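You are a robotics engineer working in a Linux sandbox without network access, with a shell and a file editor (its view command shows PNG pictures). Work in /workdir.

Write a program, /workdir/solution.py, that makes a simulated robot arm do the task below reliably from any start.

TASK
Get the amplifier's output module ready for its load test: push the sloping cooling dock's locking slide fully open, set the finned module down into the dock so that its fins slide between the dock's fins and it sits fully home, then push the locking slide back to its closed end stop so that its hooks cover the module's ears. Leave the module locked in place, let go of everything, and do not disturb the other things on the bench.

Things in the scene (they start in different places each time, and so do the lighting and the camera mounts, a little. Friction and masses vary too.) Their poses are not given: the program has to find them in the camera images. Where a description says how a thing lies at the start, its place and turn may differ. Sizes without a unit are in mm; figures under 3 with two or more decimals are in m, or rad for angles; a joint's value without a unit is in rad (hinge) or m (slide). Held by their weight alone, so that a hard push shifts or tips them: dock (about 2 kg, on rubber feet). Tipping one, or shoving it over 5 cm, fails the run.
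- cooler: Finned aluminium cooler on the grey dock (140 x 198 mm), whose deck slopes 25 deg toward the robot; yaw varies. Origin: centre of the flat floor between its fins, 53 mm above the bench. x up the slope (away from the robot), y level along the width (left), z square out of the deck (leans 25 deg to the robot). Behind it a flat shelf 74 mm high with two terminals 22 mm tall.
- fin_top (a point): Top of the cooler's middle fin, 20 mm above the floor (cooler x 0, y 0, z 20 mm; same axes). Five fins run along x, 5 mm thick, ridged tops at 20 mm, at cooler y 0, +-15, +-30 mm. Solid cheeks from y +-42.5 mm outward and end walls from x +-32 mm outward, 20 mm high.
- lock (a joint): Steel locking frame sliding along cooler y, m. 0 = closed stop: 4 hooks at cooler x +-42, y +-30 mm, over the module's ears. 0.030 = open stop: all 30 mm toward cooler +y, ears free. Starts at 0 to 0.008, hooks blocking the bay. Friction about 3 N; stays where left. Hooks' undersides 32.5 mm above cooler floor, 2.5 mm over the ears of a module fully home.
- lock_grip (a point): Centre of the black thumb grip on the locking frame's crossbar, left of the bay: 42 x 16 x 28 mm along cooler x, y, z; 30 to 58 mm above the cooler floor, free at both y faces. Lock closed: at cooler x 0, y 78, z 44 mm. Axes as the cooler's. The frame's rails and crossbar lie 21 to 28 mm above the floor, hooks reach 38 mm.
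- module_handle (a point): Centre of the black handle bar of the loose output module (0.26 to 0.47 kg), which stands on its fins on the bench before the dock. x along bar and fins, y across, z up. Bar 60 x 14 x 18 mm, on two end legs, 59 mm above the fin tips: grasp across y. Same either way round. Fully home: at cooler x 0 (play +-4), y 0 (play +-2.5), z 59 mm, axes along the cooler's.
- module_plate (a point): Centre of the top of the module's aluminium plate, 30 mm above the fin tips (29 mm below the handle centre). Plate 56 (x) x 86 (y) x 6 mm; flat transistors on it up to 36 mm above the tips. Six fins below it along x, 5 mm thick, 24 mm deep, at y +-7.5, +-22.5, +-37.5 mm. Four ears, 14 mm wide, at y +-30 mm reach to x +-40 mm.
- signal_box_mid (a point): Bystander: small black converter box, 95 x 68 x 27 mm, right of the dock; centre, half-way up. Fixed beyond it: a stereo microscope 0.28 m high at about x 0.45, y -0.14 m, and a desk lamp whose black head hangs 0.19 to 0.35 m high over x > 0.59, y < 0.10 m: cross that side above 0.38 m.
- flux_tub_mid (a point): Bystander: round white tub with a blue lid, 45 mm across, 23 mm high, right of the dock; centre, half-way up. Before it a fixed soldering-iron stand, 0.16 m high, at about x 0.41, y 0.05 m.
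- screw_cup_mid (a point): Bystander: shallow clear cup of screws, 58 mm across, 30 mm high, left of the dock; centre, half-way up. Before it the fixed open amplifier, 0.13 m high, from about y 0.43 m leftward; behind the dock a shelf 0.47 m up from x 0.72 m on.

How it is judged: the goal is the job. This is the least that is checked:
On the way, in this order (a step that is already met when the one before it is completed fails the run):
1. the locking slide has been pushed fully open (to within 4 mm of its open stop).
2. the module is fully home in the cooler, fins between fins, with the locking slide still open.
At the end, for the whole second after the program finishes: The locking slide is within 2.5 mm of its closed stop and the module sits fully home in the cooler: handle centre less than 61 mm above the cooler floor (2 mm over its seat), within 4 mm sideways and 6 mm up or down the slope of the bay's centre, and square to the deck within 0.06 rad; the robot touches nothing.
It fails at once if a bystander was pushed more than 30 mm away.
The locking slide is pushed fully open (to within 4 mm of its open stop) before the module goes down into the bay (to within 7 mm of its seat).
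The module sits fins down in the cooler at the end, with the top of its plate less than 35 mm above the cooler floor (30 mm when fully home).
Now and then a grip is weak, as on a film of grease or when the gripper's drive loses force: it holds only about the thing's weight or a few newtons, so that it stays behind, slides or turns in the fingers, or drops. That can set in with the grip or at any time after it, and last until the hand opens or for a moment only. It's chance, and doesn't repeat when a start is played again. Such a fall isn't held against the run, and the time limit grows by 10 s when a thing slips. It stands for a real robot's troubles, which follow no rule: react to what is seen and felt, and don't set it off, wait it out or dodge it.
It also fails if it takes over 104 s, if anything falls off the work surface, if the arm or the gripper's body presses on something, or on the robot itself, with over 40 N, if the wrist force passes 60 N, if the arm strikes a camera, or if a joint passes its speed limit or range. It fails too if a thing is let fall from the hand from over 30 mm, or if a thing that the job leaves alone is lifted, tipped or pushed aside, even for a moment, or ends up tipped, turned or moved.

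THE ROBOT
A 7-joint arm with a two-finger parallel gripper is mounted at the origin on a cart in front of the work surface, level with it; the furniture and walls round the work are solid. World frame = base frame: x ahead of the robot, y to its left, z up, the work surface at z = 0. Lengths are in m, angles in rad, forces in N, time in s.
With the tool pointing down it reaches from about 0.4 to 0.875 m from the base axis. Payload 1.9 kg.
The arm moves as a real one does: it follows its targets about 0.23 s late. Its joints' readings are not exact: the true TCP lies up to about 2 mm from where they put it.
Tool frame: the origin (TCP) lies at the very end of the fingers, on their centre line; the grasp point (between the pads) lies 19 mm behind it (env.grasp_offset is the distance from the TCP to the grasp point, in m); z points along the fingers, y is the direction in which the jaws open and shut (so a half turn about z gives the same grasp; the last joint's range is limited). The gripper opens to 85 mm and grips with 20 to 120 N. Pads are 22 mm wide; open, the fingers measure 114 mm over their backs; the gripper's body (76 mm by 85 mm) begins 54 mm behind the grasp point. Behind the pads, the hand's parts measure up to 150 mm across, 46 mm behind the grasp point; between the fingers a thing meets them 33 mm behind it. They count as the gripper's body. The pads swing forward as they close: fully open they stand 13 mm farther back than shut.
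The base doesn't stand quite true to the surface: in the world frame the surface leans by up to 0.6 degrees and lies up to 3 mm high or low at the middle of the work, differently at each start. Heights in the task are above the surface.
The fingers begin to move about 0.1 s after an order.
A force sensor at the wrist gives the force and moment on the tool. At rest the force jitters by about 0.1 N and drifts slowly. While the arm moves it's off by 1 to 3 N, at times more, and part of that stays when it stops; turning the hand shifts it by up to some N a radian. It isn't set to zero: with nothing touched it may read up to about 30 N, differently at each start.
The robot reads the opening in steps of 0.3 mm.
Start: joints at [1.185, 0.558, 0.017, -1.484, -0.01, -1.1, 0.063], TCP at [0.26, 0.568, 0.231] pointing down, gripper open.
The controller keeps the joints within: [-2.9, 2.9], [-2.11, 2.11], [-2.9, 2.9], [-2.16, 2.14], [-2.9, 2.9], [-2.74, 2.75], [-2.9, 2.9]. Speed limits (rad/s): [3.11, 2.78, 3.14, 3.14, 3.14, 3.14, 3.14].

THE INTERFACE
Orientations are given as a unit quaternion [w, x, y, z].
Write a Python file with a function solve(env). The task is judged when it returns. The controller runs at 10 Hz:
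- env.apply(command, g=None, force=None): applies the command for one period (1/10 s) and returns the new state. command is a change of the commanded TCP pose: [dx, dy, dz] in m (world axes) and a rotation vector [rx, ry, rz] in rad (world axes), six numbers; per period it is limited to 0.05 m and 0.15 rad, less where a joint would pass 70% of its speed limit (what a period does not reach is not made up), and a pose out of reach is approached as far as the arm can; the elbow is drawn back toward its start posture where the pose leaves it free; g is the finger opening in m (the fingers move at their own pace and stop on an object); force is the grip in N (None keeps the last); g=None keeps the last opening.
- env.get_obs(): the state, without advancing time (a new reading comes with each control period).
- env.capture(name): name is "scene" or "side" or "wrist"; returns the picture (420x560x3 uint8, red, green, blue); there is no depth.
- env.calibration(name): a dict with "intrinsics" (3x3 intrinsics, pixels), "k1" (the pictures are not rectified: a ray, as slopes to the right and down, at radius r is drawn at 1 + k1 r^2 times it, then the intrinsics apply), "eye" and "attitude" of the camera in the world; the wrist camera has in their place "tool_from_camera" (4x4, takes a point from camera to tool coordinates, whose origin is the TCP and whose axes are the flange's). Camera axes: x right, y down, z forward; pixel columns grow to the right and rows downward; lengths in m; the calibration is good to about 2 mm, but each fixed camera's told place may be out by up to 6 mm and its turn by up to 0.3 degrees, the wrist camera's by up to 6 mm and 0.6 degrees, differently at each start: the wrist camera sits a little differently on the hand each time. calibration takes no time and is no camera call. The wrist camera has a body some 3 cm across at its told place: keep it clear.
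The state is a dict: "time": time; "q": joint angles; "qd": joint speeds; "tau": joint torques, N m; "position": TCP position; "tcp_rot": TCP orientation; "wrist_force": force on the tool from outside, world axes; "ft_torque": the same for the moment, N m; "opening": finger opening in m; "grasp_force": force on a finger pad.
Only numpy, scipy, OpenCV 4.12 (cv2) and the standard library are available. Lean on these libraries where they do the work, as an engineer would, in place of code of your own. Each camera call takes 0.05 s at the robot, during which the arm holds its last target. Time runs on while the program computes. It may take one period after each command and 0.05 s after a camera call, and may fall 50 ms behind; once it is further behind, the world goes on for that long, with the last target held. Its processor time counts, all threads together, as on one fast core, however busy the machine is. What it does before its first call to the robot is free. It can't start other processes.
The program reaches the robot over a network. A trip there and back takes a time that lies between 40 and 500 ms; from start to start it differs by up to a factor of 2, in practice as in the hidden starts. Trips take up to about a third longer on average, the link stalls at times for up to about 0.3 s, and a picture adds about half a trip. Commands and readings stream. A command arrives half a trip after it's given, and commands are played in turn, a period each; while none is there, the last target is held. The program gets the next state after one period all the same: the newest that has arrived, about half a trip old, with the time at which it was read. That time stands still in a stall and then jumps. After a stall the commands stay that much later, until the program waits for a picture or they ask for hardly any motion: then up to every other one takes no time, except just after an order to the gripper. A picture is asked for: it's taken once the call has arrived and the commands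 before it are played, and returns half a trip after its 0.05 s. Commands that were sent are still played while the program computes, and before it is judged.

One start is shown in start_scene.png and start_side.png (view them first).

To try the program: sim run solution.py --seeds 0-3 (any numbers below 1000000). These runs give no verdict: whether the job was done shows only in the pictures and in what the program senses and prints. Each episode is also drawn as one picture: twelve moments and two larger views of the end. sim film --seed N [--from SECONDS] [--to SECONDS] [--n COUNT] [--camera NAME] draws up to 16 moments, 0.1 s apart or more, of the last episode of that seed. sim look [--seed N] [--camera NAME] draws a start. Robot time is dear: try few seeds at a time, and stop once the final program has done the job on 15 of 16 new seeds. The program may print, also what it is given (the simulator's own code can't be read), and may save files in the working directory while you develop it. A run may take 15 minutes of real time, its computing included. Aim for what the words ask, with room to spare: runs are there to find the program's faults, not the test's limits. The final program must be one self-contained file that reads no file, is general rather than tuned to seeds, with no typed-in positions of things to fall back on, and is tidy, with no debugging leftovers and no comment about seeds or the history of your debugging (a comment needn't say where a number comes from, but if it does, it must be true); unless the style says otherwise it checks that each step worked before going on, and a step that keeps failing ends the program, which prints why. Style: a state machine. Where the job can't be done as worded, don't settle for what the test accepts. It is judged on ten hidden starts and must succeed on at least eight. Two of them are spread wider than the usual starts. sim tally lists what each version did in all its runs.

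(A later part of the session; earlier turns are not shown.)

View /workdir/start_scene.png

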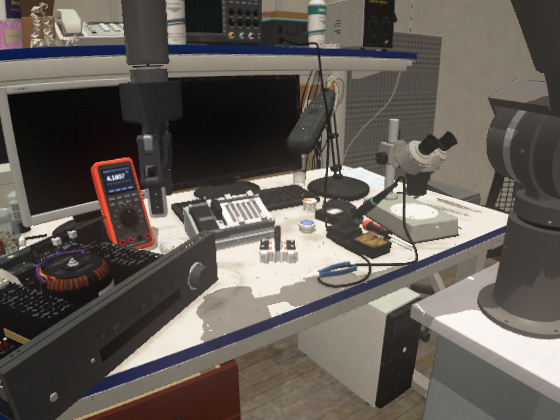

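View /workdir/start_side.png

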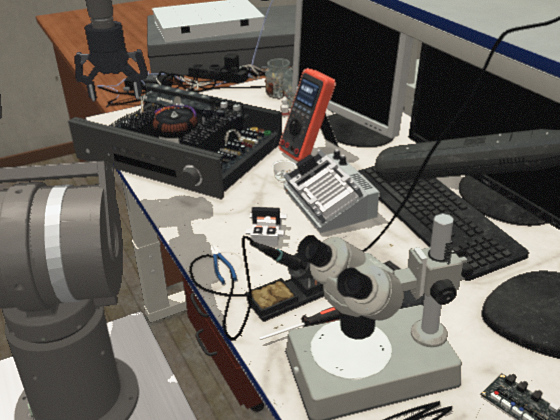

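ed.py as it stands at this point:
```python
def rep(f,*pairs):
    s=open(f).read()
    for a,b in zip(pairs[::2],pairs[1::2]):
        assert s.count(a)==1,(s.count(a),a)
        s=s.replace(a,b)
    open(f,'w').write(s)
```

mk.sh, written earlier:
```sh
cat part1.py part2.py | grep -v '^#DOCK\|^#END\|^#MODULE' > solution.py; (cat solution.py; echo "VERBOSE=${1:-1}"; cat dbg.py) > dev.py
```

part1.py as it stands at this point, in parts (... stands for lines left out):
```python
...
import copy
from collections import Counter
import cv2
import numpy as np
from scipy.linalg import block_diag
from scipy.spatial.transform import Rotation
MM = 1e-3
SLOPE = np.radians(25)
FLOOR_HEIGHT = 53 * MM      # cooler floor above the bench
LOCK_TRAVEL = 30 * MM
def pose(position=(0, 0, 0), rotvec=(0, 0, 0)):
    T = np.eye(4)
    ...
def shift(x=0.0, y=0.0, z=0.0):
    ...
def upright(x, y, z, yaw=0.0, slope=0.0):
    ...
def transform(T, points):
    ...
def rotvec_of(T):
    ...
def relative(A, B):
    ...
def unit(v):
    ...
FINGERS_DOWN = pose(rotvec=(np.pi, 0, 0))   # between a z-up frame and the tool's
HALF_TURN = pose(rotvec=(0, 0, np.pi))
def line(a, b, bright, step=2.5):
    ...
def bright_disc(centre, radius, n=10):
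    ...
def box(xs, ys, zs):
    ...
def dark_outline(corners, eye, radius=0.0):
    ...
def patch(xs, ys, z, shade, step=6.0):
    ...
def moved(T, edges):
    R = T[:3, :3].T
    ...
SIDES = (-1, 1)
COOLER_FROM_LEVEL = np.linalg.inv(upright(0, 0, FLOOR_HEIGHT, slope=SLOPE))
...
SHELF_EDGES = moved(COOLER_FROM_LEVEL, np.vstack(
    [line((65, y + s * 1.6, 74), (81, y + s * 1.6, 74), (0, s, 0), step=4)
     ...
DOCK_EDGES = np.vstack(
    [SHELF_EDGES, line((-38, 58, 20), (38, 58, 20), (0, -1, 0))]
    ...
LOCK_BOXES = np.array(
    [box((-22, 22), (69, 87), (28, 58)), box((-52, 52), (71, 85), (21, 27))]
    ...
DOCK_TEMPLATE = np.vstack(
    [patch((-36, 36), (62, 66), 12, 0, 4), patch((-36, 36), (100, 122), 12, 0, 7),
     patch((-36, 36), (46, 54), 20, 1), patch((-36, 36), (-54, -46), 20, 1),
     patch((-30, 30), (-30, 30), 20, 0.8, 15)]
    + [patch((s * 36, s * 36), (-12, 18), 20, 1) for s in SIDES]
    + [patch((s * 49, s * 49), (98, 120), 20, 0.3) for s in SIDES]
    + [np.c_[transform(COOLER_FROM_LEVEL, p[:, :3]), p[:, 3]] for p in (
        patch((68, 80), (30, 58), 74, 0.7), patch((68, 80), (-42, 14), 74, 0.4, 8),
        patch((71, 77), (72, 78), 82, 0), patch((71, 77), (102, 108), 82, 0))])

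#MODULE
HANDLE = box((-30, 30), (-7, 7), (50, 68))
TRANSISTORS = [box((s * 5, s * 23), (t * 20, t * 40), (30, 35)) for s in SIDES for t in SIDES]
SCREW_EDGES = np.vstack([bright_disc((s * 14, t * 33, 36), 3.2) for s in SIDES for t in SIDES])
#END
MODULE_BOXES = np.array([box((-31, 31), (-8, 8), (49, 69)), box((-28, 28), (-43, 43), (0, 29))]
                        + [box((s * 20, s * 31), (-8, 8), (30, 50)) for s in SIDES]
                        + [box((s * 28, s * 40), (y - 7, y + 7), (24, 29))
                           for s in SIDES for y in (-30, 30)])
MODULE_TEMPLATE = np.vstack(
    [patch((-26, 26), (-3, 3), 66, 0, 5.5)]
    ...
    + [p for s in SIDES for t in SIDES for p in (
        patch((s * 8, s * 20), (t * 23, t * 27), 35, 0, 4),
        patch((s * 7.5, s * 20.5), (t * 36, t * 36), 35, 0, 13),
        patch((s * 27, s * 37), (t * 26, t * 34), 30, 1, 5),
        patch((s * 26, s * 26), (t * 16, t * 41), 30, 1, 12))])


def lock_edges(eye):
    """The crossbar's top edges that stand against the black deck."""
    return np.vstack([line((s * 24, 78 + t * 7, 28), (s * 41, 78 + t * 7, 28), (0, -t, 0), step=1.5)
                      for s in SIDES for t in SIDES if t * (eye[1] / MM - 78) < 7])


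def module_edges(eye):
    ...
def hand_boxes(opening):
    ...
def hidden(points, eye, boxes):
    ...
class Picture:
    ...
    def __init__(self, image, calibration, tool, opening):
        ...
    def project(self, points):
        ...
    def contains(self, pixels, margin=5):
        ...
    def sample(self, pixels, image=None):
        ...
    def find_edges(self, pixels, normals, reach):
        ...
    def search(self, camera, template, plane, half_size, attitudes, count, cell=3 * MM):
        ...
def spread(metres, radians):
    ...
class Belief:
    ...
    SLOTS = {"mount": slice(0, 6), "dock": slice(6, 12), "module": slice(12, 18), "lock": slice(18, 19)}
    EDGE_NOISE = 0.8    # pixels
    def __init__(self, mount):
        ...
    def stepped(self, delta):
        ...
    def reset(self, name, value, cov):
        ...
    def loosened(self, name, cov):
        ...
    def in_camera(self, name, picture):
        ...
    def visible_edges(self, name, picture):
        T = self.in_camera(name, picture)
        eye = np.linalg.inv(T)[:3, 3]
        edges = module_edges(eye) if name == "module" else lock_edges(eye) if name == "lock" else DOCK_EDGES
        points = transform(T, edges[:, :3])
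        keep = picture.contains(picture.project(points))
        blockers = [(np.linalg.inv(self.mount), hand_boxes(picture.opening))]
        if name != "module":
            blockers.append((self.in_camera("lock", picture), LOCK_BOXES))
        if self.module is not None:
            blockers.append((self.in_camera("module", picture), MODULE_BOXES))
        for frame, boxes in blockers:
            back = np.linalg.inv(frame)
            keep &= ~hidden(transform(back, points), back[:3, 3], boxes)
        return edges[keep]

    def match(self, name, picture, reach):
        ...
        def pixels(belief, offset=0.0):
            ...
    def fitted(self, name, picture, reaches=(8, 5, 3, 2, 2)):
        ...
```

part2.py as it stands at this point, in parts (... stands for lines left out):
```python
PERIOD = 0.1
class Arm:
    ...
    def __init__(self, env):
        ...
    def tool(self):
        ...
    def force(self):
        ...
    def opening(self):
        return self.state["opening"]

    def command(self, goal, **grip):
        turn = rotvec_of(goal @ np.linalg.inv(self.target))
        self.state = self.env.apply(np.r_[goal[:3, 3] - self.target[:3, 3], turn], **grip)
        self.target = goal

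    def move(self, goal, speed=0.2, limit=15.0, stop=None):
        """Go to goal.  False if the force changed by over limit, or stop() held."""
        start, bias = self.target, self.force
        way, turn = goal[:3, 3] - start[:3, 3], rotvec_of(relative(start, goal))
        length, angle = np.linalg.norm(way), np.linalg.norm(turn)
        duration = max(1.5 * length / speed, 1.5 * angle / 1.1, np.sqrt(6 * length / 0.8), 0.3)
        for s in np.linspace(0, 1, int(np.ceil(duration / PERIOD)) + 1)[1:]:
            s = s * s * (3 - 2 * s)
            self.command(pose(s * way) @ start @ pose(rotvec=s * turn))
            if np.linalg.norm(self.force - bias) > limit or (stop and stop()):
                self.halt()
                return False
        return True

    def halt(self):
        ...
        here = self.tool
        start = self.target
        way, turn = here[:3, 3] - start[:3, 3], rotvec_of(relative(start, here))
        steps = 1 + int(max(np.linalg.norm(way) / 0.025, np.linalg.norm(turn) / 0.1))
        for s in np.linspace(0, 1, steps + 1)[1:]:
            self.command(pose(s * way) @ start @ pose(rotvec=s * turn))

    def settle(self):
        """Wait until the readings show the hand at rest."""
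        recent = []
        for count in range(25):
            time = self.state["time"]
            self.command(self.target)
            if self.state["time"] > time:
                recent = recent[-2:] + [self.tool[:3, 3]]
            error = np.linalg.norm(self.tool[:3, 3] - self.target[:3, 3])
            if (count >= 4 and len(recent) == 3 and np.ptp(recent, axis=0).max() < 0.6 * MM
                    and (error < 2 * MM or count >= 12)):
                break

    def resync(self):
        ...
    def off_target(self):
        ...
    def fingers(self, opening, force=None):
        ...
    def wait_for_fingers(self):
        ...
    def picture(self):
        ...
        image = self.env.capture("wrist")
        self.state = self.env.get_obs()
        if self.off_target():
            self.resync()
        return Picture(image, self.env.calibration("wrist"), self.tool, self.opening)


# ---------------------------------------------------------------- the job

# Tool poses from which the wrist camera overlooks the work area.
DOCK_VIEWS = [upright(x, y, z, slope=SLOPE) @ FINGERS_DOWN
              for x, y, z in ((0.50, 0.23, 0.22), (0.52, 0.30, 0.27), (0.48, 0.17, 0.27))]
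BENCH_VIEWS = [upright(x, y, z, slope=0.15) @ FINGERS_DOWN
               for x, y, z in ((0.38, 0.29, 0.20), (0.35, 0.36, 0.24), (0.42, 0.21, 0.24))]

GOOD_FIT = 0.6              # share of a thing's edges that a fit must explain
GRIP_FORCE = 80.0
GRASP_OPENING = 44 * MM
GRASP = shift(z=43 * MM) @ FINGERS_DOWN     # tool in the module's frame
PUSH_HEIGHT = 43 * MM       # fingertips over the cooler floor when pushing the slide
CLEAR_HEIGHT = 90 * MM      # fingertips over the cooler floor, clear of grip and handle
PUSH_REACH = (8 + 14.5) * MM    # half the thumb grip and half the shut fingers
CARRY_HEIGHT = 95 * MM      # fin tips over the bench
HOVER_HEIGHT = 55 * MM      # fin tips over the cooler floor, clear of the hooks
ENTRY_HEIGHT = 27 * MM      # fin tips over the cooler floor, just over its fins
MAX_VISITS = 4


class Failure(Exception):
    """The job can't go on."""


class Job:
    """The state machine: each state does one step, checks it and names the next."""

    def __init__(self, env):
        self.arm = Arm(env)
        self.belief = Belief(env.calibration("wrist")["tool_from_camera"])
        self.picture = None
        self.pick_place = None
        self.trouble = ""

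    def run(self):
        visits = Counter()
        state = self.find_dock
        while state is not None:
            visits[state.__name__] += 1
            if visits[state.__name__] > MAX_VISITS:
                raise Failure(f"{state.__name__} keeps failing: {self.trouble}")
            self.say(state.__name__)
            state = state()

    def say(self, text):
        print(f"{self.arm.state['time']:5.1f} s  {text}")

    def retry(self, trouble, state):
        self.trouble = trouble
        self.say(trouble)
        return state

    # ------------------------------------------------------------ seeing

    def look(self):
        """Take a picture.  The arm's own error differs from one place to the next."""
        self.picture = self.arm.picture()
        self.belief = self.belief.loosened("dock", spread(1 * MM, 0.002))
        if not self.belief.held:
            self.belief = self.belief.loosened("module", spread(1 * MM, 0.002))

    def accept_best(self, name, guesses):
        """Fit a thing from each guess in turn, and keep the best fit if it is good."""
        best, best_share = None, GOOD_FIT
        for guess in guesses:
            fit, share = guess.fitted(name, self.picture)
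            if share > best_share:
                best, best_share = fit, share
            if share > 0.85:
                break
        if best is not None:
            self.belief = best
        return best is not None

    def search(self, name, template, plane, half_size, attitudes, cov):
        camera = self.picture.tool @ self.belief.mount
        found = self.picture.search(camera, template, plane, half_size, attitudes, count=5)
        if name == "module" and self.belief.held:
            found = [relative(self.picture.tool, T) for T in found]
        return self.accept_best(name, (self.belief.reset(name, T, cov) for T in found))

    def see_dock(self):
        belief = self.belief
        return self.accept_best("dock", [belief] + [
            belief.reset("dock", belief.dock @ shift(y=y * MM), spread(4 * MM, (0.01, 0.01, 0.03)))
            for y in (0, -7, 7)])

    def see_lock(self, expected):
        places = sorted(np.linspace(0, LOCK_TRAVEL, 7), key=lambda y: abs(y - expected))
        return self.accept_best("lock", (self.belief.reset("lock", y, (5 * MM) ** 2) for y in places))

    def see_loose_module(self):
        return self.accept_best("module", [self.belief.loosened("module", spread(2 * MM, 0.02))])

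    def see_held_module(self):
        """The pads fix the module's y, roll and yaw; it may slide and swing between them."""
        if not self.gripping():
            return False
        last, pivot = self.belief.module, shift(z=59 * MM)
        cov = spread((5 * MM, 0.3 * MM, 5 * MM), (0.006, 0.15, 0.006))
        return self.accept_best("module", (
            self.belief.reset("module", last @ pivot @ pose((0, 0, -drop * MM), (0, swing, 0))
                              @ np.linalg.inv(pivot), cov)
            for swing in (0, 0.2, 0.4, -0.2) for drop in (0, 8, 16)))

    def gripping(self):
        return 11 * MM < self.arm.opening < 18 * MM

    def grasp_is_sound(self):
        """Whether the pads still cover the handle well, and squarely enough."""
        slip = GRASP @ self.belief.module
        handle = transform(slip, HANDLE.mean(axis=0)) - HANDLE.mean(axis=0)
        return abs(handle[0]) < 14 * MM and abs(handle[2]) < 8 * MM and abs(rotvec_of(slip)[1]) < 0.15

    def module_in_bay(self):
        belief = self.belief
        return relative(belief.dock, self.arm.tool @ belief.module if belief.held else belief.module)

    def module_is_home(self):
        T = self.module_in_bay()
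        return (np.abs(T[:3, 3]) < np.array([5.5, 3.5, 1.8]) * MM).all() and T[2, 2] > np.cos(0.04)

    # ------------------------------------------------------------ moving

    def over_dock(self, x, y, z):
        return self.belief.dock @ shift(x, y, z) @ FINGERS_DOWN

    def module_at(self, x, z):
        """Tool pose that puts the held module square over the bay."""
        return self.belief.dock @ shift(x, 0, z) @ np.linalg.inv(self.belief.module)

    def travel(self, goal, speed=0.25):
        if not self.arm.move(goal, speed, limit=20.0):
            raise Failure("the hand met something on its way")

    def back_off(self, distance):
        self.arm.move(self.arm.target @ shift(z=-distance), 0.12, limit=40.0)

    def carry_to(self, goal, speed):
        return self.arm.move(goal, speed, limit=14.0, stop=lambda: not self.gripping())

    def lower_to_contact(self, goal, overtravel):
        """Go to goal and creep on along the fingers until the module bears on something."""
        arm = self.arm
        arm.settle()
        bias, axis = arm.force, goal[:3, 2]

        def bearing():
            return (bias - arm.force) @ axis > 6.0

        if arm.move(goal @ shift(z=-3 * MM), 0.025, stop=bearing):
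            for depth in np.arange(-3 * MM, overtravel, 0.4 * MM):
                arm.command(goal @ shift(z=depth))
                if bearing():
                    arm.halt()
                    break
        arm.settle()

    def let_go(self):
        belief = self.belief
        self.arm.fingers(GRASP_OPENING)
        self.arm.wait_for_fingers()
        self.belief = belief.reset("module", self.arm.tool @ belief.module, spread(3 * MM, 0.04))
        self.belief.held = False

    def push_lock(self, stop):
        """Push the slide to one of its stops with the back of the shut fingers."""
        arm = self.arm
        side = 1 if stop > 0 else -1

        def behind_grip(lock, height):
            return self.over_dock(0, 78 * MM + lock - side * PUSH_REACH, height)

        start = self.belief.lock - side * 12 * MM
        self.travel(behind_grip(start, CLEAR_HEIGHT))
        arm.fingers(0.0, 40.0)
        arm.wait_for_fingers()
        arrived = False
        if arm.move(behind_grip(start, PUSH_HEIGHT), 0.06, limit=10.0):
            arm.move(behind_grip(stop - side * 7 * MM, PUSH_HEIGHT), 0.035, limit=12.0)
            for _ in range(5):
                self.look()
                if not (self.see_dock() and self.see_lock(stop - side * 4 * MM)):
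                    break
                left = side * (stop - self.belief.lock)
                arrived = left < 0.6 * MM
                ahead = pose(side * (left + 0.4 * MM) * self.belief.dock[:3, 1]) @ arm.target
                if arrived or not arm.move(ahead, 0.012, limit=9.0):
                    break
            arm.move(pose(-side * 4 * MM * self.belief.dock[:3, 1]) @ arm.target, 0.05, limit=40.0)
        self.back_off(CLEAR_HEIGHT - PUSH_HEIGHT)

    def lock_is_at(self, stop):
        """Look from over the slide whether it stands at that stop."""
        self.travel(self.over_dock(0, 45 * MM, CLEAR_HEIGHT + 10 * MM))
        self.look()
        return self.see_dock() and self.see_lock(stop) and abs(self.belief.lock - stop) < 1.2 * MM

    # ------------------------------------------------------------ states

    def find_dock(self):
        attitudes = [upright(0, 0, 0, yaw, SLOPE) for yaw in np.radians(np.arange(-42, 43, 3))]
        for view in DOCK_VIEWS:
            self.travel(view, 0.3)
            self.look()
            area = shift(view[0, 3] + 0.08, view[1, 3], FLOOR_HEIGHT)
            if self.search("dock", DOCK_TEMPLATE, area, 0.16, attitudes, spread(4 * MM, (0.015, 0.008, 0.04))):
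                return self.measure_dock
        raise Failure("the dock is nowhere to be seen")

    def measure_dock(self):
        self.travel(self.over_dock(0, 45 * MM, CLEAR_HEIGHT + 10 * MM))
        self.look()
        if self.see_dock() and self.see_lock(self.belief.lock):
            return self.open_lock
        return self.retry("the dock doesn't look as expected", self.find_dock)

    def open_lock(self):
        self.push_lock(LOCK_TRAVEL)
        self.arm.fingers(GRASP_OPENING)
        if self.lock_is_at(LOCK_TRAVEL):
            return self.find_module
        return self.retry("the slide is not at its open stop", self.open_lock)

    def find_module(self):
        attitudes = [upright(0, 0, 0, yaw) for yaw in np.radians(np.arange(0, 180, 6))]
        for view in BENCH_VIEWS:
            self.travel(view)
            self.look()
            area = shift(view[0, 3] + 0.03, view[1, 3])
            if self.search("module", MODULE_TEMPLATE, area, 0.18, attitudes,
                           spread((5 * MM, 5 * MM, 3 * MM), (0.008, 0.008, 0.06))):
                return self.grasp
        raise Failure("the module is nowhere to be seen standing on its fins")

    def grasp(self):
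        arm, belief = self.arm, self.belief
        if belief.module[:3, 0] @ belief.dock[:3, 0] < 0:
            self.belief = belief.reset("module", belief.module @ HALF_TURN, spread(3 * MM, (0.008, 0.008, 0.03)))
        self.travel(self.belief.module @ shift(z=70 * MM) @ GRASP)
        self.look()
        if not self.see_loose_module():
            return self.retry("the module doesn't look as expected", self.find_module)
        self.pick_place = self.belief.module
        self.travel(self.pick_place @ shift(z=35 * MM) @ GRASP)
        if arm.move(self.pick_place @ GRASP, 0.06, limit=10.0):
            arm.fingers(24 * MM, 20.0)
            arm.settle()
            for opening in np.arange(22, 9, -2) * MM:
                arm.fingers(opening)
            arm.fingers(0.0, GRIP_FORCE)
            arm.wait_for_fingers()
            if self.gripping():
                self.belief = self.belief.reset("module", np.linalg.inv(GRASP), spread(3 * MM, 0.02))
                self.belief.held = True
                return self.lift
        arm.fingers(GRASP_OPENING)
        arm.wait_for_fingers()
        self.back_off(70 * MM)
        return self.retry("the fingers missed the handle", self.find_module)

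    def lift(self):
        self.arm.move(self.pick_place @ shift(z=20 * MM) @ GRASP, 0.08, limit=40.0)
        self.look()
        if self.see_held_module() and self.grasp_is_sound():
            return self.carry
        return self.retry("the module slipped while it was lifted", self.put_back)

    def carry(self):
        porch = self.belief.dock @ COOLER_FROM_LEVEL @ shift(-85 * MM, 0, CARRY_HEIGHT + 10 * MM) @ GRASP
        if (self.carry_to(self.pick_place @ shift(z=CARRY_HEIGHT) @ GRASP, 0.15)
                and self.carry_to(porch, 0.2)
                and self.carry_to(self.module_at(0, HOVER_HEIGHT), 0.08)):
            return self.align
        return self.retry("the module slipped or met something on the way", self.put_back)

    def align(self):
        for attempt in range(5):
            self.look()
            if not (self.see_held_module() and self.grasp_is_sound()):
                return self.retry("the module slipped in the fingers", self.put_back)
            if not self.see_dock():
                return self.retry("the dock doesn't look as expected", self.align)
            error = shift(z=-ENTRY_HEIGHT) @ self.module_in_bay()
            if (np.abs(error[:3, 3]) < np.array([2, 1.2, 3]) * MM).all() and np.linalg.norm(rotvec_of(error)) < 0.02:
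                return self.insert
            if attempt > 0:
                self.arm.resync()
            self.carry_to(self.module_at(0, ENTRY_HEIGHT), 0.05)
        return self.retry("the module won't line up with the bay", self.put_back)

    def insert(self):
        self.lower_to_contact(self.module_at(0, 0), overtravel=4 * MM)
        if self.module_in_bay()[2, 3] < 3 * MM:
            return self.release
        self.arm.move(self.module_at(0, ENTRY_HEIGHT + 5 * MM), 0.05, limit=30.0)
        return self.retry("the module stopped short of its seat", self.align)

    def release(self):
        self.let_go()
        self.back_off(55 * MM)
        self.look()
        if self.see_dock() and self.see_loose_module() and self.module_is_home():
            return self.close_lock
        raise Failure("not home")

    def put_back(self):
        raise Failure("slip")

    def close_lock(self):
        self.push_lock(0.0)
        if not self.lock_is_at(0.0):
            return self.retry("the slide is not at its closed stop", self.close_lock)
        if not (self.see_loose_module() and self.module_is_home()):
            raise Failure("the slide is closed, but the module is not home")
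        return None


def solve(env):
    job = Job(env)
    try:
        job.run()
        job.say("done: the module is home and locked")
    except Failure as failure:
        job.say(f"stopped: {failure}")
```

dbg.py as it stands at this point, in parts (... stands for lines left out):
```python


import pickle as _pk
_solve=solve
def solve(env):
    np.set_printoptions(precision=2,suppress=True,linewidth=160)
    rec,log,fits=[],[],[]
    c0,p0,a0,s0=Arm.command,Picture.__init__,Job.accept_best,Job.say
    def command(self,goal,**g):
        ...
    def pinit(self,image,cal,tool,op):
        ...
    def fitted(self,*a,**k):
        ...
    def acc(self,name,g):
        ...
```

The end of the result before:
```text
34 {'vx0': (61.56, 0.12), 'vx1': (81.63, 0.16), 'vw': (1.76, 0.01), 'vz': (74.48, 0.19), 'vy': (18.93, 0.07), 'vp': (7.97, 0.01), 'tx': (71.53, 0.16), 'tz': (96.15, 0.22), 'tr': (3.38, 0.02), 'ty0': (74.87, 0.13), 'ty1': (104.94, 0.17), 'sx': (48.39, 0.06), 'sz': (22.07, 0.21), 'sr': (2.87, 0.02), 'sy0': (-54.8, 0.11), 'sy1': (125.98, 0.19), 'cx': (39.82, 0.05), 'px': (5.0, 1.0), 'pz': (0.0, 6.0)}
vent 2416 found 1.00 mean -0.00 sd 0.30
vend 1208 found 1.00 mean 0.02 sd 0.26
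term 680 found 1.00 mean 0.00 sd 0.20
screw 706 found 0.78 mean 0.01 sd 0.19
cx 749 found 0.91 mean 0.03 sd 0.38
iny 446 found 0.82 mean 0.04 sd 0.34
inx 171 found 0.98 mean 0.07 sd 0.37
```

```bash
cd /workdir; python3 - <<'E'
from ed import rep
s=open('part1.py').read()
a=s.index('#DOCK');b=s.index('#END',a)
s=s[:a]+'''VENTS = 18.9 - 7.97 * np.arange(9)
SHELF_EDGES = moved(COOLER_FROM_LEVEL, np.vstack(
    [line((63.5, y + s * 1.76, 74.5), (79.5, y + s * 1.76, 74.5), (0, s, 0), step=5)
     for y in VENTS for s in SIDES]
    + [line((71.6 + s * 10, y - 0.5, 74.5), (71.6 + s * 10, y + 0.5, 74.5), (s, 0, 0))
       for y in VENTS for s in SIDES]
    + [bright_disc((71.5, y, 96.1), 3.4) for y in (74.9, 104.9)]))
DOCK_EDGES = np.vstack(
    [SHELF_EDGES]
    + [line((s * 39.8, -56, 20), (s * 39.8, 56, 20), (-s, 0, 0), step=4) for s in SIDES]
    + [bright_disc((s * 48.4, y, 22), 2.9) for s in SIDES for y in (-54.8, 126)])
'''+s[b+5:]
a=s.index('#MODULE');b=s.index('#END',a)
s=s[:a]+'''HANDLE = box((-30, 30), (-7, 7), (50, 68))
TRANSISTORS = [box((s * 4.55, s * 23.55), (t * 20.3, t * 40), (30.8, 34)) for s in SIDES for t in SIDES]
SCREW_EDGES = np.vstack([bright_disc((s * 14.1, t * 33.2, 35.5), 3) for s in SIDES for t in SIDES])
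'''+s[b+5:]
open('part1.py','w').write(s)
rep('part1.py','radius=3)','radius=3.3)',
'''def lock_edges(eye):''','''def dock_edges(eye):
    """The dock's marks, and the inner rims of the cheeks whose walls face the eye."""
    return np.vstack([DOCK_EDGES] + [line((-28, s * 42.5, 20), (28, s * 42.5, 20), (0, s, 0), step=4)
                                     for s in SIDES if s * eye[1] < 30 * MM])


def lock_edges(eye):''',
'edges = module_edges(eye) if name == "module" else lock_edges(eye) if name == "lock" else DOCK_EDGES',
'edges = {"dock": dock_edges, "lock": lock_edges, "module": module_edges}[name](eye)')
s=open('part2.py').read()
a=s.index('# ---------------------------------------------------------------- the job')
s=s[:a]+'''# ---------------------------------------------------------------- the job

# Tool poses from which the wrist camera overlooks the work area.
DOCK_VIEWS = [upright(x, y, z, slope=SLOPE) @ FINGERS_DOWN
              for x, y, z in ((0.51, 0.23, 0.22), (0.52, 0.30, 0.27), (0.50, 0.17, 0.27))]
BENCH_VIEWS = [upright(x, y, z, slope=0.15) @ FINGERS_DOWN
               for x, y, z in ((0.38, 0.29, 0.20), (0.35, 0.36, 0.24), (0.42, 0.21, 0.24))]

GOOD_FIT, SURE_FIT = 0.7, 0.88      # share of a thing's edges that a fit explains
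GRIP_FORCE = 80.0
GRASP_OPENING = 38 * MM
GRASP = shift(z=43 * MM) @ FINGERS_DOWN     # tool in the module's frame
PUSH_HEIGHT = 43 * MM       # fingertips over the cooler floor when pushing the slide
CLEAR_HEIGHT = 90 * MM      # fingertips over the cooler floor, clear of grip and handle
PUSH_REACH = (8 + 14.5) * MM    # half the thumb grip and half the shut fingers
CARRY_HEIGHT = 100 * MM     # fin tips over the bench
HOVER_HEIGHT = 55 * MM      # fin tips over the cooler floor, clear of the hooks
ENTRY_HEIGHT = 24 * MM      # fin tips over the cooler floor, just over its fins
MAX_VISITS = 4


def swung(angle, drop=0.0):
    """The module turned about its handle's y axis, and lowered."""
    return pose((0, 0, 59 * MM - drop), (0, angle, 0)) @ shift(z=-59 * MM)


class Failure(Exception):
    """The job can't go on."""


class Job:
    """The state machine: each state does one step, checks it and names the next."""

    def __init__(self, env):
        self.arm = Arm(env)
        self.belief = Belief(env.calibration("wrist")["tool_from_camera"])
        self.picture = None
        self.bench_place = None     # where the module last stood on the bench
        self.trouble = ""

    def run(self):
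        visits = Counter()
        state = self.find_dock
        while state is not None:
            visits[state.__name__] += 1
            if visits[state.__name__] > MAX_VISITS:
                raise Failure(f"{state.__name__} was tried {MAX_VISITS} times; last trouble: {self.trouble}")
            self.say(state.__name__)
            state = state()

    def say(self, text):
        print(f"{self.arm.state['time']:5.1f} s  {text}")

    def retry(self, trouble, state):
        self.trouble = trouble
        self.say(trouble)
        return state

    def slipped(self, trouble, state):
        """Go on to state if the module is still between the fingers."""
        if self.gripping():
            return self.retry(trouble, state)
        return self.retry("the module left the fingers", self.stand_back)

    # ------------------------------------------------------------ seeing

    def look(self):
        """Take a picture.  The arm's own error differs from one place to the next."""
        self.picture = self.arm.picture()
        self.belief = self.belief.loosened("dock", spread(1 * MM, 0.002))
        if not self.belief.held:
            self.belief = self.belief.loosened("module", spread(1 * MM, 0.002))

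    def accept_best(self, name, guesses):
        """Fit a thing from each guess in turn, and keep the best fit if it is good."""
        best, best_share = None, GOOD_FIT
        for guess in guesses:
            fit, share = guess.fitted(name, self.picture)
            if share > best_share:
                best, best_share = fit, share
            if share > SURE_FIT:
                break
        if best is not None:
            self.belief = best
        return best is not None

    def search(self, name, area, half_size, attitudes, cov, count=6):
        template = DOCK_TEMPLATE if name == "dock" else MODULE_TEMPLATE
        camera = self.picture.tool @ self.belief.mount
        found = self.picture.search(camera, template, area, half_size, attitudes, count)
        return self.accept_best(name, (self.belief.reset(name, T, cov) for T in found))

    def see_dock(self):
        belief = self.belief
        return self.accept_best("dock", [belief] + [
            belief.reset("dock", belief.dock @ shift(y=y * MM), spread(4 * MM, (0.01, 0.01, 0.03)))
            for y in (0, -7, 7)])

    def see_lock(self, expected):
        places = sorted(np.linspace(0, LOCK_TRAVEL, 7), key=lambda y: abs(y - expected))
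        return self.accept_best("lock", (self.belief.reset("lock", y, (5 * MM) ** 2) for y in places))

    def see_loose_module(self):
        belief = self.belief
        return self.accept_best("module", (
            belief.reset("module", belief.module @ shift(x * MM), spread(4 * MM, 0.05)) if x
            else belief.loosened("module", spread(2 * MM, 0.02)) for x in (0, -5, 5)))

    def see_held_module(self):
        """The pads fix the module's y, roll and yaw; it may slide and swing between them."""
        cov = spread((5 * MM, 0.3 * MM, 5 * MM), (0.006, 0.15, 0.006))
        return self.gripping() and self.accept_best("module", (
            self.belief.reset("module", self.belief.module @ swung(angle, drop * MM), cov)
            for angle in (0, 0.2, -0.2, 0.4, -0.4) for drop in (0, 10, 20)))

    def gripping(self):
        return 11 * MM < self.arm.opening < 18 * MM

    def grasp_is_sound(self):
        """Whether the pads still cover the handle well, and squarely enough."""
        slip = GRASP @ self.belief.module
        handle = transform(slip, HANDLE.mean(axis=0)) - HANDLE.mean(axis=0)
        return abs(handle[0]) < 12 * MM and abs(handle[2]) < 6 * MM and abs(rotvec_of(slip)[1]) < 0.12

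    def module_in_world(self):
        belief = self.belief
        return self.arm.tool @ belief.module if belief.held else belief.module

    def module_in_bay(self):
        return relative(self.belief.dock, self.module_in_world())

    def module_is_home(self):
        T = self.module_in_bay()
        return ((np.abs(T[:3, 3]) < np.array([5.5, 3.5, 1.8]) * MM).all()
                and T[2, 2] > np.cos(0.05) and abs(T[1, 0]) < 0.12)

    def module_stands_on_bench(self):
        T = self.module_in_world()
        return T[2, 2] > np.cos(0.1) and T[2, 3] < 10 * MM

    def lock_is_open(self):
        return self.belief.lock > LOCK_TRAVEL - 2 * MM

    def hand_near_dock(self, radius=75 * MM):
        return np.linalg.norm((self.arm.target - self.belief.dock)[:2, 3]) < radius

    # ------------------------------------------------------------ moving

    def over_dock(self, y, z):
        return self.belief.dock @ shift(0, y, z) @ FINGERS_DOWN

    def module_at(self, height):
        """Tool pose that puts the held module square over the bay."""
        return self.belief.dock @ shift(z=height) @ np.linalg.inv(self.belief.module)

    def porch(self):
        """Tool pose before the dock, still upright: leaning here would fold the elbow to its limit."""
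        return self.belief.dock @ COOLER_FROM_LEVEL @ shift(-85 * MM, 0, CARRY_HEIGHT + 5 * MM) @ GRASP

    def raised(self, most=np.inf):
        """Tool pose toward carrying height: square off the deck, or straight up off the bench."""
        tool = self.arm.target
        base, height = (self.belief.dock, HOVER_HEIGHT + 10 * MM) if self.hand_near_dock() else (pose(), CARRY_HEIGHT)
        rise = np.clip(height + GRASP[2, 3] - relative(base, tool)[2, 3], 0, most)
        return pose(rise * base[:3, 2]) @ tool

    def travel(self, goal, speed=0.25):
        if not self.arm.move(goal, speed, limit=20.0):
            raise Failure("the hand met something on its way")

    def back_off(self, distance):
        self.arm.move(self.arm.target @ shift(z=-distance), 0.12, limit=40.0)

    def carry_to(self, goal, speed):
        return self.arm.move(goal, speed, limit=14.0, stop=lambda: not self.gripping())

    def lower_to_contact(self, goal, down):
        """Creep to goal, and a little past it along down, until the module bears on something."""
        arm = self.arm
        bias = arm.force

        def stopped():
            return (bias - arm.force) @ down > 4.5 or not self.gripping()

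        if arm.creep(pose(-2 * MM * down) @ goal, 0.008, stopped):
            arm.creep(pose(4 * MM * down) @ goal, 0.0025, stopped)

    def let_go(self):
        self.arm.fingers(GRASP_OPENING)
        self.arm.wait_for_fingers()
        self.belief = self.belief.reset("module", self.module_in_world(), spread(3 * MM, 0.04))
        self.belief.held = False

    def push_lock(self, stop):
        """Push the slide to one of its stops with the back of the shut fingers.

        The last stretch is measured in a picture, so the dock is not shoved.
        """
        arm = self.arm
        side = 1 if stop > 0 else -1

        def behind_grip(lock, height):
            return self.over_dock(78 * MM + lock - side * PUSH_REACH, height)

        start = self.belief.lock - side * 13 * MM
        arm.fingers(0.0, 40.0)
        self.travel(behind_grip(start, CLEAR_HEIGHT))
        arm.settle()
        if arm.off_target():
            arm.resync()
            self.travel(behind_grip(start, CLEAR_HEIGHT))
        if arm.move(behind_grip(start, PUSH_HEIGHT), 0.06, limit=10.0):
            arm.move(behind_grip(stop - side * 10 * MM, PUSH_HEIGHT), 0.035, limit=12.0)
            left = 10 * MM
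            for _ in range(4):
                self.look()
                if not (self.see_dock() and self.see_lock(stop - side * left)):
                    break
                left = side * (stop - self.belief.lock)
                ahead = pose(side * (left + 0.3 * MM) * self.belief.dock[:3, 1]) @ arm.target
                if left < 0.6 * MM or not arm.move(ahead, 0.015, limit=9.0):
                    break
                left = 0.0
            arm.move(pose(-side * 5 * MM * self.belief.dock[:3, 1]) @ arm.target, 0.05, limit=40.0)
        self.back_off(CLEAR_HEIGHT - PUSH_HEIGHT)
        arm.fingers(GRASP_OPENING)

    def inspect_dock(self):
        """Measure dock and slide from above.  False if they can't be made out."""
        self.travel(self.over_dock(40 * MM, CLEAR_HEIGHT + 10 * MM))
        self.look()
        return self.see_dock() and self.see_lock(self.belief.lock)

    # ------------------------------------------------------------ states of the job

    def find_dock(self):
        attitudes = [upright(0, 0, 0, yaw, SLOPE) for yaw in np.radians(np.arange(-42, 43, 3))]
        for view in DOCK_VIEWS:
            self.travel(view, 0.3)
            self.look()
            area = shift(view[0, 3] + 0.08, view[1, 3], FLOOR_HEIGHT)
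            if (self.search("dock", area, 0.16, attitudes, spread(4 * MM, (0.015, 0.008, 0.04)))
                    and self.inspect_dock()):
                return self.open_lock
        raise Failure("the dock is nowhere to be seen")

    def open_lock(self):
        self.push_lock(LOCK_TRAVEL)
        if self.inspect_dock() and self.belief.lock > LOCK_TRAVEL - 1.2 * MM:
            return self.find_module
        return self.retry("the slide is not at its open stop", self.open_lock)

    def find_module(self):
        attitudes = [upright(0, 0, 0, yaw) for yaw in np.radians(np.arange(0, 180, 6))]
        for view in BENCH_VIEWS:
            self.travel(view)
            self.look()
            area = shift(view[0, 3] + 0.03, view[1, 3])
            if self.search("module", area, 0.18, attitudes, spread((5 * MM, 5 * MM, 3 * MM), (0.008, 0.008, 0.06))):
                return self.grasp
        return self.retry("the module is not standing on the bench", self.search_dock)

    def grasp(self):
        arm, belief = self.arm, self.belief
        if belief.module[:3, 0] @ belief.dock[:3, 0] < 0:
            self.belief = belief.reset("module", belief.module @ HALF_TURN, spread(3 * MM, (0.008, 0.008, 0.03)))
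        slope = np.arcsin(self.belief.module[2, 0])
        grip = swung(slope - np.clip(slope, -0.5, 0.5)) @ GRASP
        self.travel(self.belief.module @ grip @ shift(z=-70 * MM))
        self.look()
        if not self.see_loose_module():
            return self.retry("the module doesn't look as expected", self.stand_back)
        if self.module_stands_on_bench():
            self.bench_place = self.belief.module
        goal = self.belief.module @ grip
        self.travel(goal @ shift(z=-32 * MM))
        if arm.move(goal, 0.05, limit=10.0):
            arm.settle()
            arm.fingers(24 * MM, 20.0)
            for opening in np.arange(24, 9, -2) * MM:   # slowly: the pads swing forward as they close
                arm.fingers(opening)
            arm.fingers(0.0, GRIP_FORCE)
            arm.wait_for_fingers()
            if self.gripping():
                self.belief = self.belief.reset("module", np.linalg.inv(grip), spread(3 * MM, 0.02))
                self.belief.held = True
                return self.lift
        return self.retry("the fingers missed the handle", self.stand_back)

    def lift(self):
        from_bench = self.module_stands_on_bench()
        self.arm.move(self.raised(most=18 * MM), 0.08, limit=40.0)
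        self.look()
        if not (self.see_held_module() and self.grasp_is_sound()):
            return self.slipped("the module sits badly in the fingers", self.set_down if from_bench else self.carry_back)
        if not self.lock_is_open():
            return self.retry("the slide has been knocked off its open stop", self.carry_back)
        return self.carry

    def carry(self):
        if (self.carry_to(self.raised(), 0.15)
                and (self.hand_near_dock() or self.carry_to(self.porch(), 0.2))
                and self.carry_to(self.module_at(HOVER_HEIGHT), 0.08)):
            return self.align
        return self.slipped("the module met something on the way", self.carry_back)

    def align(self):
        for attempt in range(5):
            self.look()
            if not (self.see_held_module() and self.grasp_is_sound()):
                return self.slipped("the module slipped in the fingers", self.carry_back)
            if not self.see_dock():
                continue
            error = self.module_in_bay()
            x, y, height = np.abs(error[:3, 3])
            skew = np.linalg.norm(rotvec_of(error))
            if x < 2 * MM and y < 1.4 * MM and abs(height - ENTRY_HEIGHT) < 3 * MM and skew < 0.025:
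                return self.insert
            if attempt > 0:
                self.arm.resync()
            far_off = max(x, y) > 3 * MM or skew > 0.05
            self.carry_to(self.module_at(max(height, ENTRY_HEIGHT + 3 * MM) if far_off else ENTRY_HEIGHT), 0.05)
        return self.slipped("the module won't line up with the bay", self.carry_back)

    def insert(self):
        self.lower_to_contact(self.module_at(0), -self.belief.dock[:3, 2])
        self.look()
        if not self.see_held_module():
            return self.slipped("the module slipped in the fingers", self.carry_back)
        self.see_dock()
        if self.module_in_bay()[2, 3] < 3 * MM:
            return self.release
        self.arm.move(self.raised(most=ENTRY_HEIGHT + 5 * MM), 0.05, limit=40.0)
        return self.slipped("the module stopped short of its seat", self.align)

    def release(self):
        self.let_go()
        self.back_off(55 * MM)
        self.look()
        if self.see_dock() and self.see_loose_module() and self.module_is_home():
            return self.close_lock
        return self.retry("the module is not home", self.search_dock)

    def close_lock(self):
        self.push_lock(0.0)
        if not (self.inspect_dock() and self.belief.lock < 1.2 * MM):
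            return self.retry("the slide is not at its closed stop", self.close_lock)
        if not (self.see_loose_module() and self.module_is_home()):
            raise Failure("the slide is closed, but the module doesn't look home")
        return None

    # ------------------------------------------------------------ states of recovery

    def carry_back(self):
        """Take a badly held module back over its place on the bench."""
        way = [self.raised()] + ([self.porch()] if self.hand_near_dock() else [])
        way += [self.bench_place @ shift(z=z) @ GRASP for z in (CARRY_HEIGHT, 40 * MM)]
        for goal in way:
            if not self.carry_to(goal, 0.15):
                return self.slipped("the module met something on the way back", self.carry_back)
        self.look()
        self.see_held_module()
        return self.slipped("the module needs a new grasp", self.set_down)

    def set_down(self):
        if relative(self.bench_place, self.module_in_world())[2, 3] > 2 * MM:
            goal = self.bench_place @ np.linalg.inv(self.belief.module)
            if relative(self.bench_place, self.module_in_world())[2, 3] > 12 * MM:
                self.carry_to(shift(z=10 * MM) @ goal, 0.04)
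                self.arm.settle()
            self.lower_to_contact(goal, np.array([0.0, 0.0, -1.0]))
        self.let_go()
        self.back_off(45 * MM)
        return self.grasp if self.lock_is_open() else self.open_lock

    def stand_back(self):
        """Open the hand and get clear of a module whose place is no longer known."""
        near_dock = self.hand_near_dock(110 * MM)
        self.belief = self.belief.reset("module", None, np.eye(6))
        self.belief.held = False
        self.arm.fingers(GRASP_OPENING)
        self.arm.wait_for_fingers()
        self.arm.move(shift(z=max(0.0, 0.18 - self.arm.target[2, 3])) @ self.arm.target, 0.15, limit=40.0)
        return self.search_dock if near_dock else self.find_module

    def search_dock(self):
        """Look for a module that lies anyhow, handle up, on or against the dock."""
        self.belief = self.belief.reset("module", None, np.eye(6))
        area = self.belief.dock @ COOLER_FROM_LEVEL @ shift(-40 * MM)
        self.travel(area @ upright(-0.03, 0.02, 0.19, slope=0.3) @ FINGERS_DOWN)
        self.look()
        if self.see_dock():
            self.see_lock(LOCK_TRAVEL)
        attitudes = [upright(0, 0, z * MM, slope=slope) @ pose(rotvec=(roll, 0, 0)) @ upright(0, 0, -35 * MM, yaw)
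                     for z in (40, 70, 100) for slope in (0, 0.44, 0.85) for roll in (0, -0.35, 0.35)
                     for yaw in np.radians(np.arange(0, 180, 12))]
        if not self.search("module", area, 0.11, attitudes, spread((8 * MM, 8 * MM, 15 * MM), 0.2), count=25):
            return self.retry("the module is not on the dock", self.find_module)
        if self.module_is_home():
            return self.close_lock
        return self.grasp


def solve(env):
    job = Job(env)
    try:
        job.run()
        job.say("done: the module is home and locked")
    except Failure as failure:
        job.say(f"stopped: {failure}")
'''
open('part2.py','w').write(s)
s=open('part2.py').read()
a=s.index('    def move(self');b=s.index('    def settle')
s=s[:a]+'''    def follow(self, goal, shares, stop=None):
        """Command the given shares of the way to goal.  If stop() holds, halt and return False."""
        start = self.target
        way, turn = goal[:3, 3] - start[:3, 3], rotvec_of(relative(start, goal))
        for s in shares:
            self.command(pose(s * way) @ start @ pose(rotvec=s * turn))
            if stop and stop():
                self.follow(self.tool, self.ramp(self.tool, 0.25, 1.0))
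                return False
        return True

    def ramp(self, goal, speed, turn_speed, least_time=PERIOD):
        """Even shares of the way to goal, one for each period."""
        way = relative(self.target, goal)
        time = max(np.linalg.norm(way[:3, 3]) / speed, np.linalg.norm(rotvec_of(way)) / turn_speed, least_time)
        return np.linspace(0, 1, int(np.ceil(time / PERIOD)) + 1)[1:]

    def move(self, goal, speed, limit, stop=None):
        """Go smoothly to goal.  False if the force changed by over limit, or stop() held."""
        bias = self.force
        length = np.linalg.norm((goal - self.target)[:3, 3])
        s = self.ramp(goal, speed / 1.5, 0.7, max(np.sqrt(7.5 * length), 0.3))
        return self.follow(goal, s * s * (3 - 2 * s),
                           lambda: np.linalg.norm(self.force - bias) > limit or (stop and stop()))

    def creep(self, goal, speed, stop):
        """Go to goal at an even pace.  False if stop() held."""
        return self.follow(goal, self.ramp(goal, speed, 0.2), stop)

'''+s[b:]
open('part2.py','w').write(s)
E
sed -i "s/^import pickle as _pk/import pickle as _pk/" dbg.py; sh mk.sh; sim run dev.py --seeds 3-6
```

```text
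seed 3: ran (67.66 s, 0.52 s of it while the program computed)
  peaks (forces smoothed over 0.04 s; joint_speed as a share of its limit): {'wrist_N': 25.16, 'joint_speed': 0.27}
  printed:
      0.0 s  find_dock
          #0 dock [0.94] [619.11 282.46  55.81] yaw -1.4
          #1 dock [0.9] [618.99 282.02  54.61] yaw -1.2
          #1 lock [1.0] 0.68
      6.6 s  open_lock
          #2 dock [0.87, 0.87, 0.55, 0.56] [619.18 281.65  54.82] yaw -1.1
          #2 lock [1.0] 19.99
          #3 dock [0.9] [618.73 281.86  54.41] yaw -1.2
          #3 lock [1.0] 29.82
          #4 dock [0.88] [618.52 282.16  54.54] yaw -1.3
          #4 lock [1.0] 29.96
     16.3 s  find_module
          #5 module [0.97] [485.28 235.86  -1.57] [ -0.12  -0.55 160.26]
     18.9 s  grasp
          #6 module [1.0] [486.45 236.05  -0.67] [  0.37  -0.17 -19.68]
     26.3 s  lift
          #7 module [0.19, 0.99] [  1.23   0.01 -17.72] [ 0.04 -0.21  0.05]
     28.1 s  the module sits badly in the fingers
     28.1 s  set_down
     29.6 s  grasp
          #8 module [1.0] [487.66 236.     0.48] [  0.38  -0.19 -19.62]
     34.9 s  lift
          #9 module [0.96] [ 0.81 -0.03 -0.89] [ 0.01 -0.77  0.05]
     36.8 s  carry
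     39.3 s  align
          #10 module [0.97] [ 0.65 -0.02 -0.95] [-0.05 -0.7   0.06] bay [-2.08 -1.48 55.1 ] [-0.2   0.15  0.03]
          #10 dock [0.91] [617.22 280.96  56.16] yaw -1.4 bay [-2.03 -1.27 55.03] [-0.12  0.23  0.09]
          #11 module [0.97] [ 0.54 -0.02 -1.  ] [-0.05 -0.57  0.06] bay [ 1.05  0.79 24.71] [ 0.07 -0.05 -0.  ]
          #11 dock [0.91] [617.67 281.14  56.6 ] yaw -1.3 bay [ 0.44  0.59 24.5 ] [ 0.1  -0.11 -0.03]
     44.1 s  insert
          #12 module [0.97] [ 0.56 -0.02 -1.  ] [-0.05 -0.64  0.07] bay [2.7  1.06 0.14] [ 0.07 -0.4   0.  ]
          #12 dock [0.83, 0.85, 0.52, 0.53] [618.63 281.73  57.46] yaw -1.3 bay [ 1.35  0.45 -0.27] [ 0.11 -0.42 -0.01]
     50.9 s  release
          #13 dock [0.87, 0.87, 0.54, 0.53] [617.67 281.02  56.72] yaw -1.3 bay [1.88 1.41 0.08] [ 0.15 -0.29 -0.04]
          #13 module [0.99] [615.21 282.27  54.33] [  0.09 -25.27  -1.41] bay [-3.87  1.2  -1.21] [ 0.28  0.03 -0.24]
     53.9 s  close_lock
          #14 dock [0.86, 0.86, 0.71, 0.6] [617.75 281.05  55.99] yaw -1.3 bay [-3.04  1.12 -0.4 ] [ 0.16  0.03 -0.22]
          #14 lock [1.0] 11.30
          #15 dock [0.83, 0.83, 0.69, 0.56] [617.67 281.21  56.  ] yaw -1.2 bay [-2.97  0.97 -0.44] [ 0.12  0.05 -0.24]
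          #15 lock [1.0] 0.04
          #16 dock [0.87, 0.88, 0.56, 0.59] [617.62 281.01  56.54] yaw -1.2 bay [-3.16  1.18 -1.01] [ 0.23 -0.16 -0.23]
          #16 lock [1.0] -0.16
          #16 module [0.99] [613.68 281.25  53.4 ] [  0.11 -25.08  -1.3 ] bay [-4.91  0.16 -1.18] [ 0.29  0.02 -0.15]
     66.2 s  done: the module is home and locked
    tag 257356
seed 4: ran (56.52 s, 0.25 s of it while the program computed)
  peaks (forces smoothed over 0.04 s; joint_speed as a share of its limit): {'wrist_N': 18.97, 'joint_speed': 0.3}
  printed:
      0.0 s  find_dock
          #0 dock [0.95] [570.08 223.84  53.29] yaw -7.6
          #1 dock [0.98] [569.86 222.79  53.19] yaw -7.6
          #1 lock [0.92] 6.91
      7.0 s  open_lock
          #2 dock [0.93] [569.75 222.97  53.52] yaw -7.5
          #2 lock [1.0] 18.92
          #3 dock [0.95] [569.37 223.07  53.08] yaw -7.5
          #3 lock [1.0] 29.84
          #4 dock [0.98] [569.34 223.24  53.37] yaw -7.6
          #4 lock [1.0] 29.90
     16.7 s  find_module
          #5 module [0.97] [388.97 314.46  -1.11] [ 0.24  0.16 55.48]
     19.3 s  grasp
          #6 module [1.0] [388.56 314.5   -0.93] [ 0.05  0.1  55.47]
     26.3 s  lift
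          #7 module [0.97] [-0.4  -0.02 -0.46] [ 0.02 -0.31  0.06]
     27.8 s  carry
     31.2 s  align
          #8 module [0.97] [-0.66 -0.06 -0.57] [-0.03 -0.12  0.09] bay [ 0.8  -0.46 55.73] [-0.12  0.05  0.01]
          #8 dock [0.94] [569.39 223.21  54.48] yaw -7.7 bay [ 0.47 -0.14 55.56] [-0.09  0.1   0.06]
          #9 module [0.97] [-0.63 -0.07 -0.6 ] [-0.04 -0.17  0.12] bay [ 0.54  0.38 24.74] [ 0.   -0.14  0.  ]
          #9 dock [0.94] [569.35 223.57  54.46] yaw -7.8 bay [ 0.61  0.05 24.72] [-0.01 -0.16  0.09]
     34.6 s  insert
          #10 module [0.97] [-0.3   0.02 -0.53] [ 0.06 -0.48  0.15] bay [ 0.99  0.32 -0.89] [ 0.09 -0.41  0.09]
          #10 dock [0.89] [569.35 223.53  54.5 ] yaw -7.7 bay [ 0.94  0.3  -0.94] [ 0.16 -0.46  0.03]
     40.3 s  release
          #11 dock [0.95] [569.37 223.32  54.62] yaw -7.7 bay [ 1.6   1.21 -0.99] [ 0.16 -0.5  -0.02]
          #11 module [1.0] [567.21 224.29  52.41] [ -1.79 -24.91  -7.58] bay [-3.59  0.68 -1.09] [ 0.23 -0.24 -0.01]
     43.1 s  close_lock
          #12 dock [0.93] [569.44 223.57  54.01] yaw -7.7 bay [-2.78  0.4  -0.5 ] [ 0.16 -0.26  0.02]
          #12 lock [1.0] 10.71
          #13 dock [0.95] [569.36 223.66  54.11] yaw -7.6 bay [-2.74  0.32 -0.62] [ 0.17 -0.24 -0.02]
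          #13 lock [1.0] -0.13
          #14 dock [0.97] [568.66 222.8   54.14] yaw -7.4 bay [-2.22  1.29 -0.89] [ 0.16 -0.26 -0.18]
          #14 lock [1.0] -0.34
          #14 module [0.99] [564.74 222.8   51.57] [ -1.57 -24.51  -7.26] bay [-4.63 -0.51 -0.72] [0.42 0.14 0.06]
     55.0 s  done: the module is home and locked
    tag 244395
seed 5: ran (57.84 s, 0.42 s of it while the program computed)
  peaks (forces smoothed over 0.04 s; joint_speed as a share of its limit): {'wrist_N': 24.72, 'joint_speed': 0.28}
  printed:
      0.0 s  find_dock
          #0 dock [0.98] [526.71 182.43  53.09] yaw -2.0
          #1 dock [0.98] [526.38 181.13  53.13] yaw -2.0
          #1 lock [1.0] 3.01
      6.5 s  open_lock
          #2 dock [0.93] [526.18 181.3   53.07] yaw -2.0
          #2 lock [1.0] 17.34
          #3 dock [0.96] [525.96 181.38  53.08] yaw -2.0
          #3 lock [1.0] 29.80
          #4 dock [0.98] [526.51 181.08  53.23] yaw -1.9
          #4 lock [1.0] 29.88
     16.4 s  find_module
          #5 module [0.95] [363.68 337.24  -1.13] [-0.04  0.07 87.73]
     19.6 s  grasp
          #6 module [0.46, 0.43, 1.0] [362.17 344.48  -2.25] [ 0.25 -0.55 87.81]
     27.2 s  lift
          #7 module [0.95] [ 0.18 -0.08 -0.4 ] [-0.   -0.91 -0.1 ]
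     28.8 s  carry
     32.9 s  align
          #8 module [0.95] [ 0.15 -0.09 -0.37] [-0.03 -0.98 -0.13] bay [ 0.73  0.27 55.83] [-0.05 -0.18  0.03]
          #8 dock [0.94] [526.47 182.82  53.95] yaw -1.8 bay [ 0.38  0.6  56.1 ] [-0.02 -0.13  0.  ]
          #9 module [0.95] [ 0.08 -0.1  -0.43] [-0.04 -0.92 -0.13] bay [ 0.01 -0.06 24.7 ] [-0.04  0.01  0.  ]
          #9 dock [0.94] [526.44 182.9   54.01] yaw -1.8 bay [ 0.03 -0.15 24.64] [0.01 0.02 0.02]
     36.2 s  insert
          #10 module [0.95] [ 0.05  0.   -0.16] [ 0.04 -0.56 -0.07] bay [-0.07  0.02 -0.45] [0.08 0.33 0.01]
          #10 dock [0.86, 0.86, 0.58, 0.58] [526.56 182.89  53.91] yaw -1.8 bay [-0.13 -0.04 -0.34] [ 0.11  0.33 -0.  ]
     41.8 s  release
          #11 dock [0.9] [526.63 182.93  53.89] yaw -1.8 bay [1.17 0.94 0.02] [0.12 0.2  0.01]
          #11 module [1.0] [524.39 183.02  51.95] [  0.12 -25.44  -1.62] bay [-3.53  0.   -0.93] [ 0.24 -0.39  0.03]
     44.7 s  close_lock
          #12 dock [0.96] [526.15 183.27  53.89] yaw -1.7 bay [-2.46 -0.31 -1.03] [ 0.18 -0.35  0.01]
          #12 lock [1.0] 10.93
          #13 dock [0.98] [526.11 183.4   53.98] yaw -1.8 bay [-2.45 -0.44 -1.13] [ 0.15 -0.29  0.07]
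          #13 lock [1.0] -0.23
          #14 dock [0.89] [526.57 183.17  54.19] yaw -1.8 bay [-2.99 -0.22 -1.12] [ 0.14 -0.36  0.05]
          #14 lock [1.0] -0.17
          #14 module [0.99] [522.67 182.29  51.52] [  0.1  -24.9   -1.64] bay [-4.66 -1.01 -0.77] [ 0.08  0.12 -0.02]
     56.4 s  done: the module is home and locked
    tag 251281
seed 6: ran (60.55 s, 0.28 s of it while the program computed)
  peaks (forces smoothed over 0.04 s; joint_speed as a share of its limit): {'wrist_N': 21.51, 'joint_speed': 0.29}
  printed:
      0.0 s  find_dock
          #0 dock [0.97] [607.27 200.03  57.07] yaw -7.4
          #1 dock [0.98] [607.44 200.13  57.46] yaw -7.4
          #1 lock [1.0] 2.46
      6.8 s  open_lock
          #2 dock [0.93] [607.47 199.7   57.58] yaw -7.3
          #2 lock [1.0] 17.44
          #3 dock [0.96] [607.01 199.93  57.12] yaw -7.3
          #3 lock [1.0] 29.78
          #4 dock [0.99] [607.22 199.82  57.46] yaw -7.3
          #4 lock [1.0] 29.94
     16.6 s  find_module
          #5 module [1.0] [428.18 228.7    1.7 ] [ 0.2   0.09 99.87]
     19.3 s  grasp
          #6 module [1.0] [427.7  229.95   3.  ] [ -0.2   -0.07 -80.23]
     27.5 s  lift
          #7 module [0.97] [ 0.79 -0.05 -0.58] [ 0.1  -0.47  0.14]
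     29.3 s  carry
     32.9 s  align
          #8 module [0.97] [ 0.34 -0.04 -0.59] [ 0.07 -0.01  0.1 ] bay [ 0.5   0.78 55.75] [ 0.02  0.3  -0.06]
          #8 dock [0.97] [608.29 201.41  56.35] yaw -7.5 bay [ 0.45  0.78 55.77] [ 0.04  0.33 -0.02]
          #9 module [0.97] [ 0.3  -0.04 -0.61] [0.06 0.03 0.09] bay [ 0.7   0.42 24.75] [-0.   -0.09 -0.01]
          #9 dock [0.96] [608.25 201.12  56.44] yaw -7.4 bay [ 0.68  0.71 24.67] [-0.   -0.07 -0.04]
     38.0 s  insert
          #10 module [0.97] [ 0.26 -0.02 -0.62] [0.08 0.11 0.09] bay [1.39 1.76 0.42] [ 0.12 -0.13  0.02]
          #10 dock [0.94] [608.22 201.02  56.61] yaw -7.4 bay [1.34 1.86 0.25] [ 0.17 -0.15  0.03]
     44.5 s  release
          #11 dock [0.95] [608.43 201.22  56.87] yaw -7.5 bay [0.89 1.53 0.22] [ 0.18 -0.17  0.03]
          #11 module [1.0] [606.21 203.01  54.83] [ -1.32 -24.59  -7.25] bay [-3.68  1.49 -0.98] [0.1  0.05 0.04]
     47.3 s  close_lock
          #12 dock [0.94] [608.4  201.47  56.06] yaw -7.3 bay [-2.7   1.2  -0.12] [ 0.05  0.06 -0.03]
          #12 lock [1.0] 12.20
          #13 dock [0.96] [608.44 201.45  55.99] yaw -7.4 bay [-2.71  1.23 -0.03] [0.02 0.1  0.01]
          #13 lock [1.0] -0.23
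          #14 dock [0.99] [608.09 200.27  56.43] yaw -7.2 bay [-2.71  2.47 -0.52] [-0.01  0.08 -0.15]
          #14 lock [1.0] -0.32
          #14 module [0.99] [604.26 201.07  53.97] [ -1.08 -24.43  -6.9 ] bay [-4.58  0.32 -0.61] [0.3  0.22 0.09]
     59.1 s  done: the module is home and locked
    tag 237502
seed 3 drawn, picture: /workdir/pics/film_12_3.png
seed 4 drawn, picture: /workdir/pics/film_12_4.png
seed 5 drawn, picture: /workdir/pics/film_12_5.png
seed 6 drawn, picture: /workdir/pics/film_12_6.png
4 run
```

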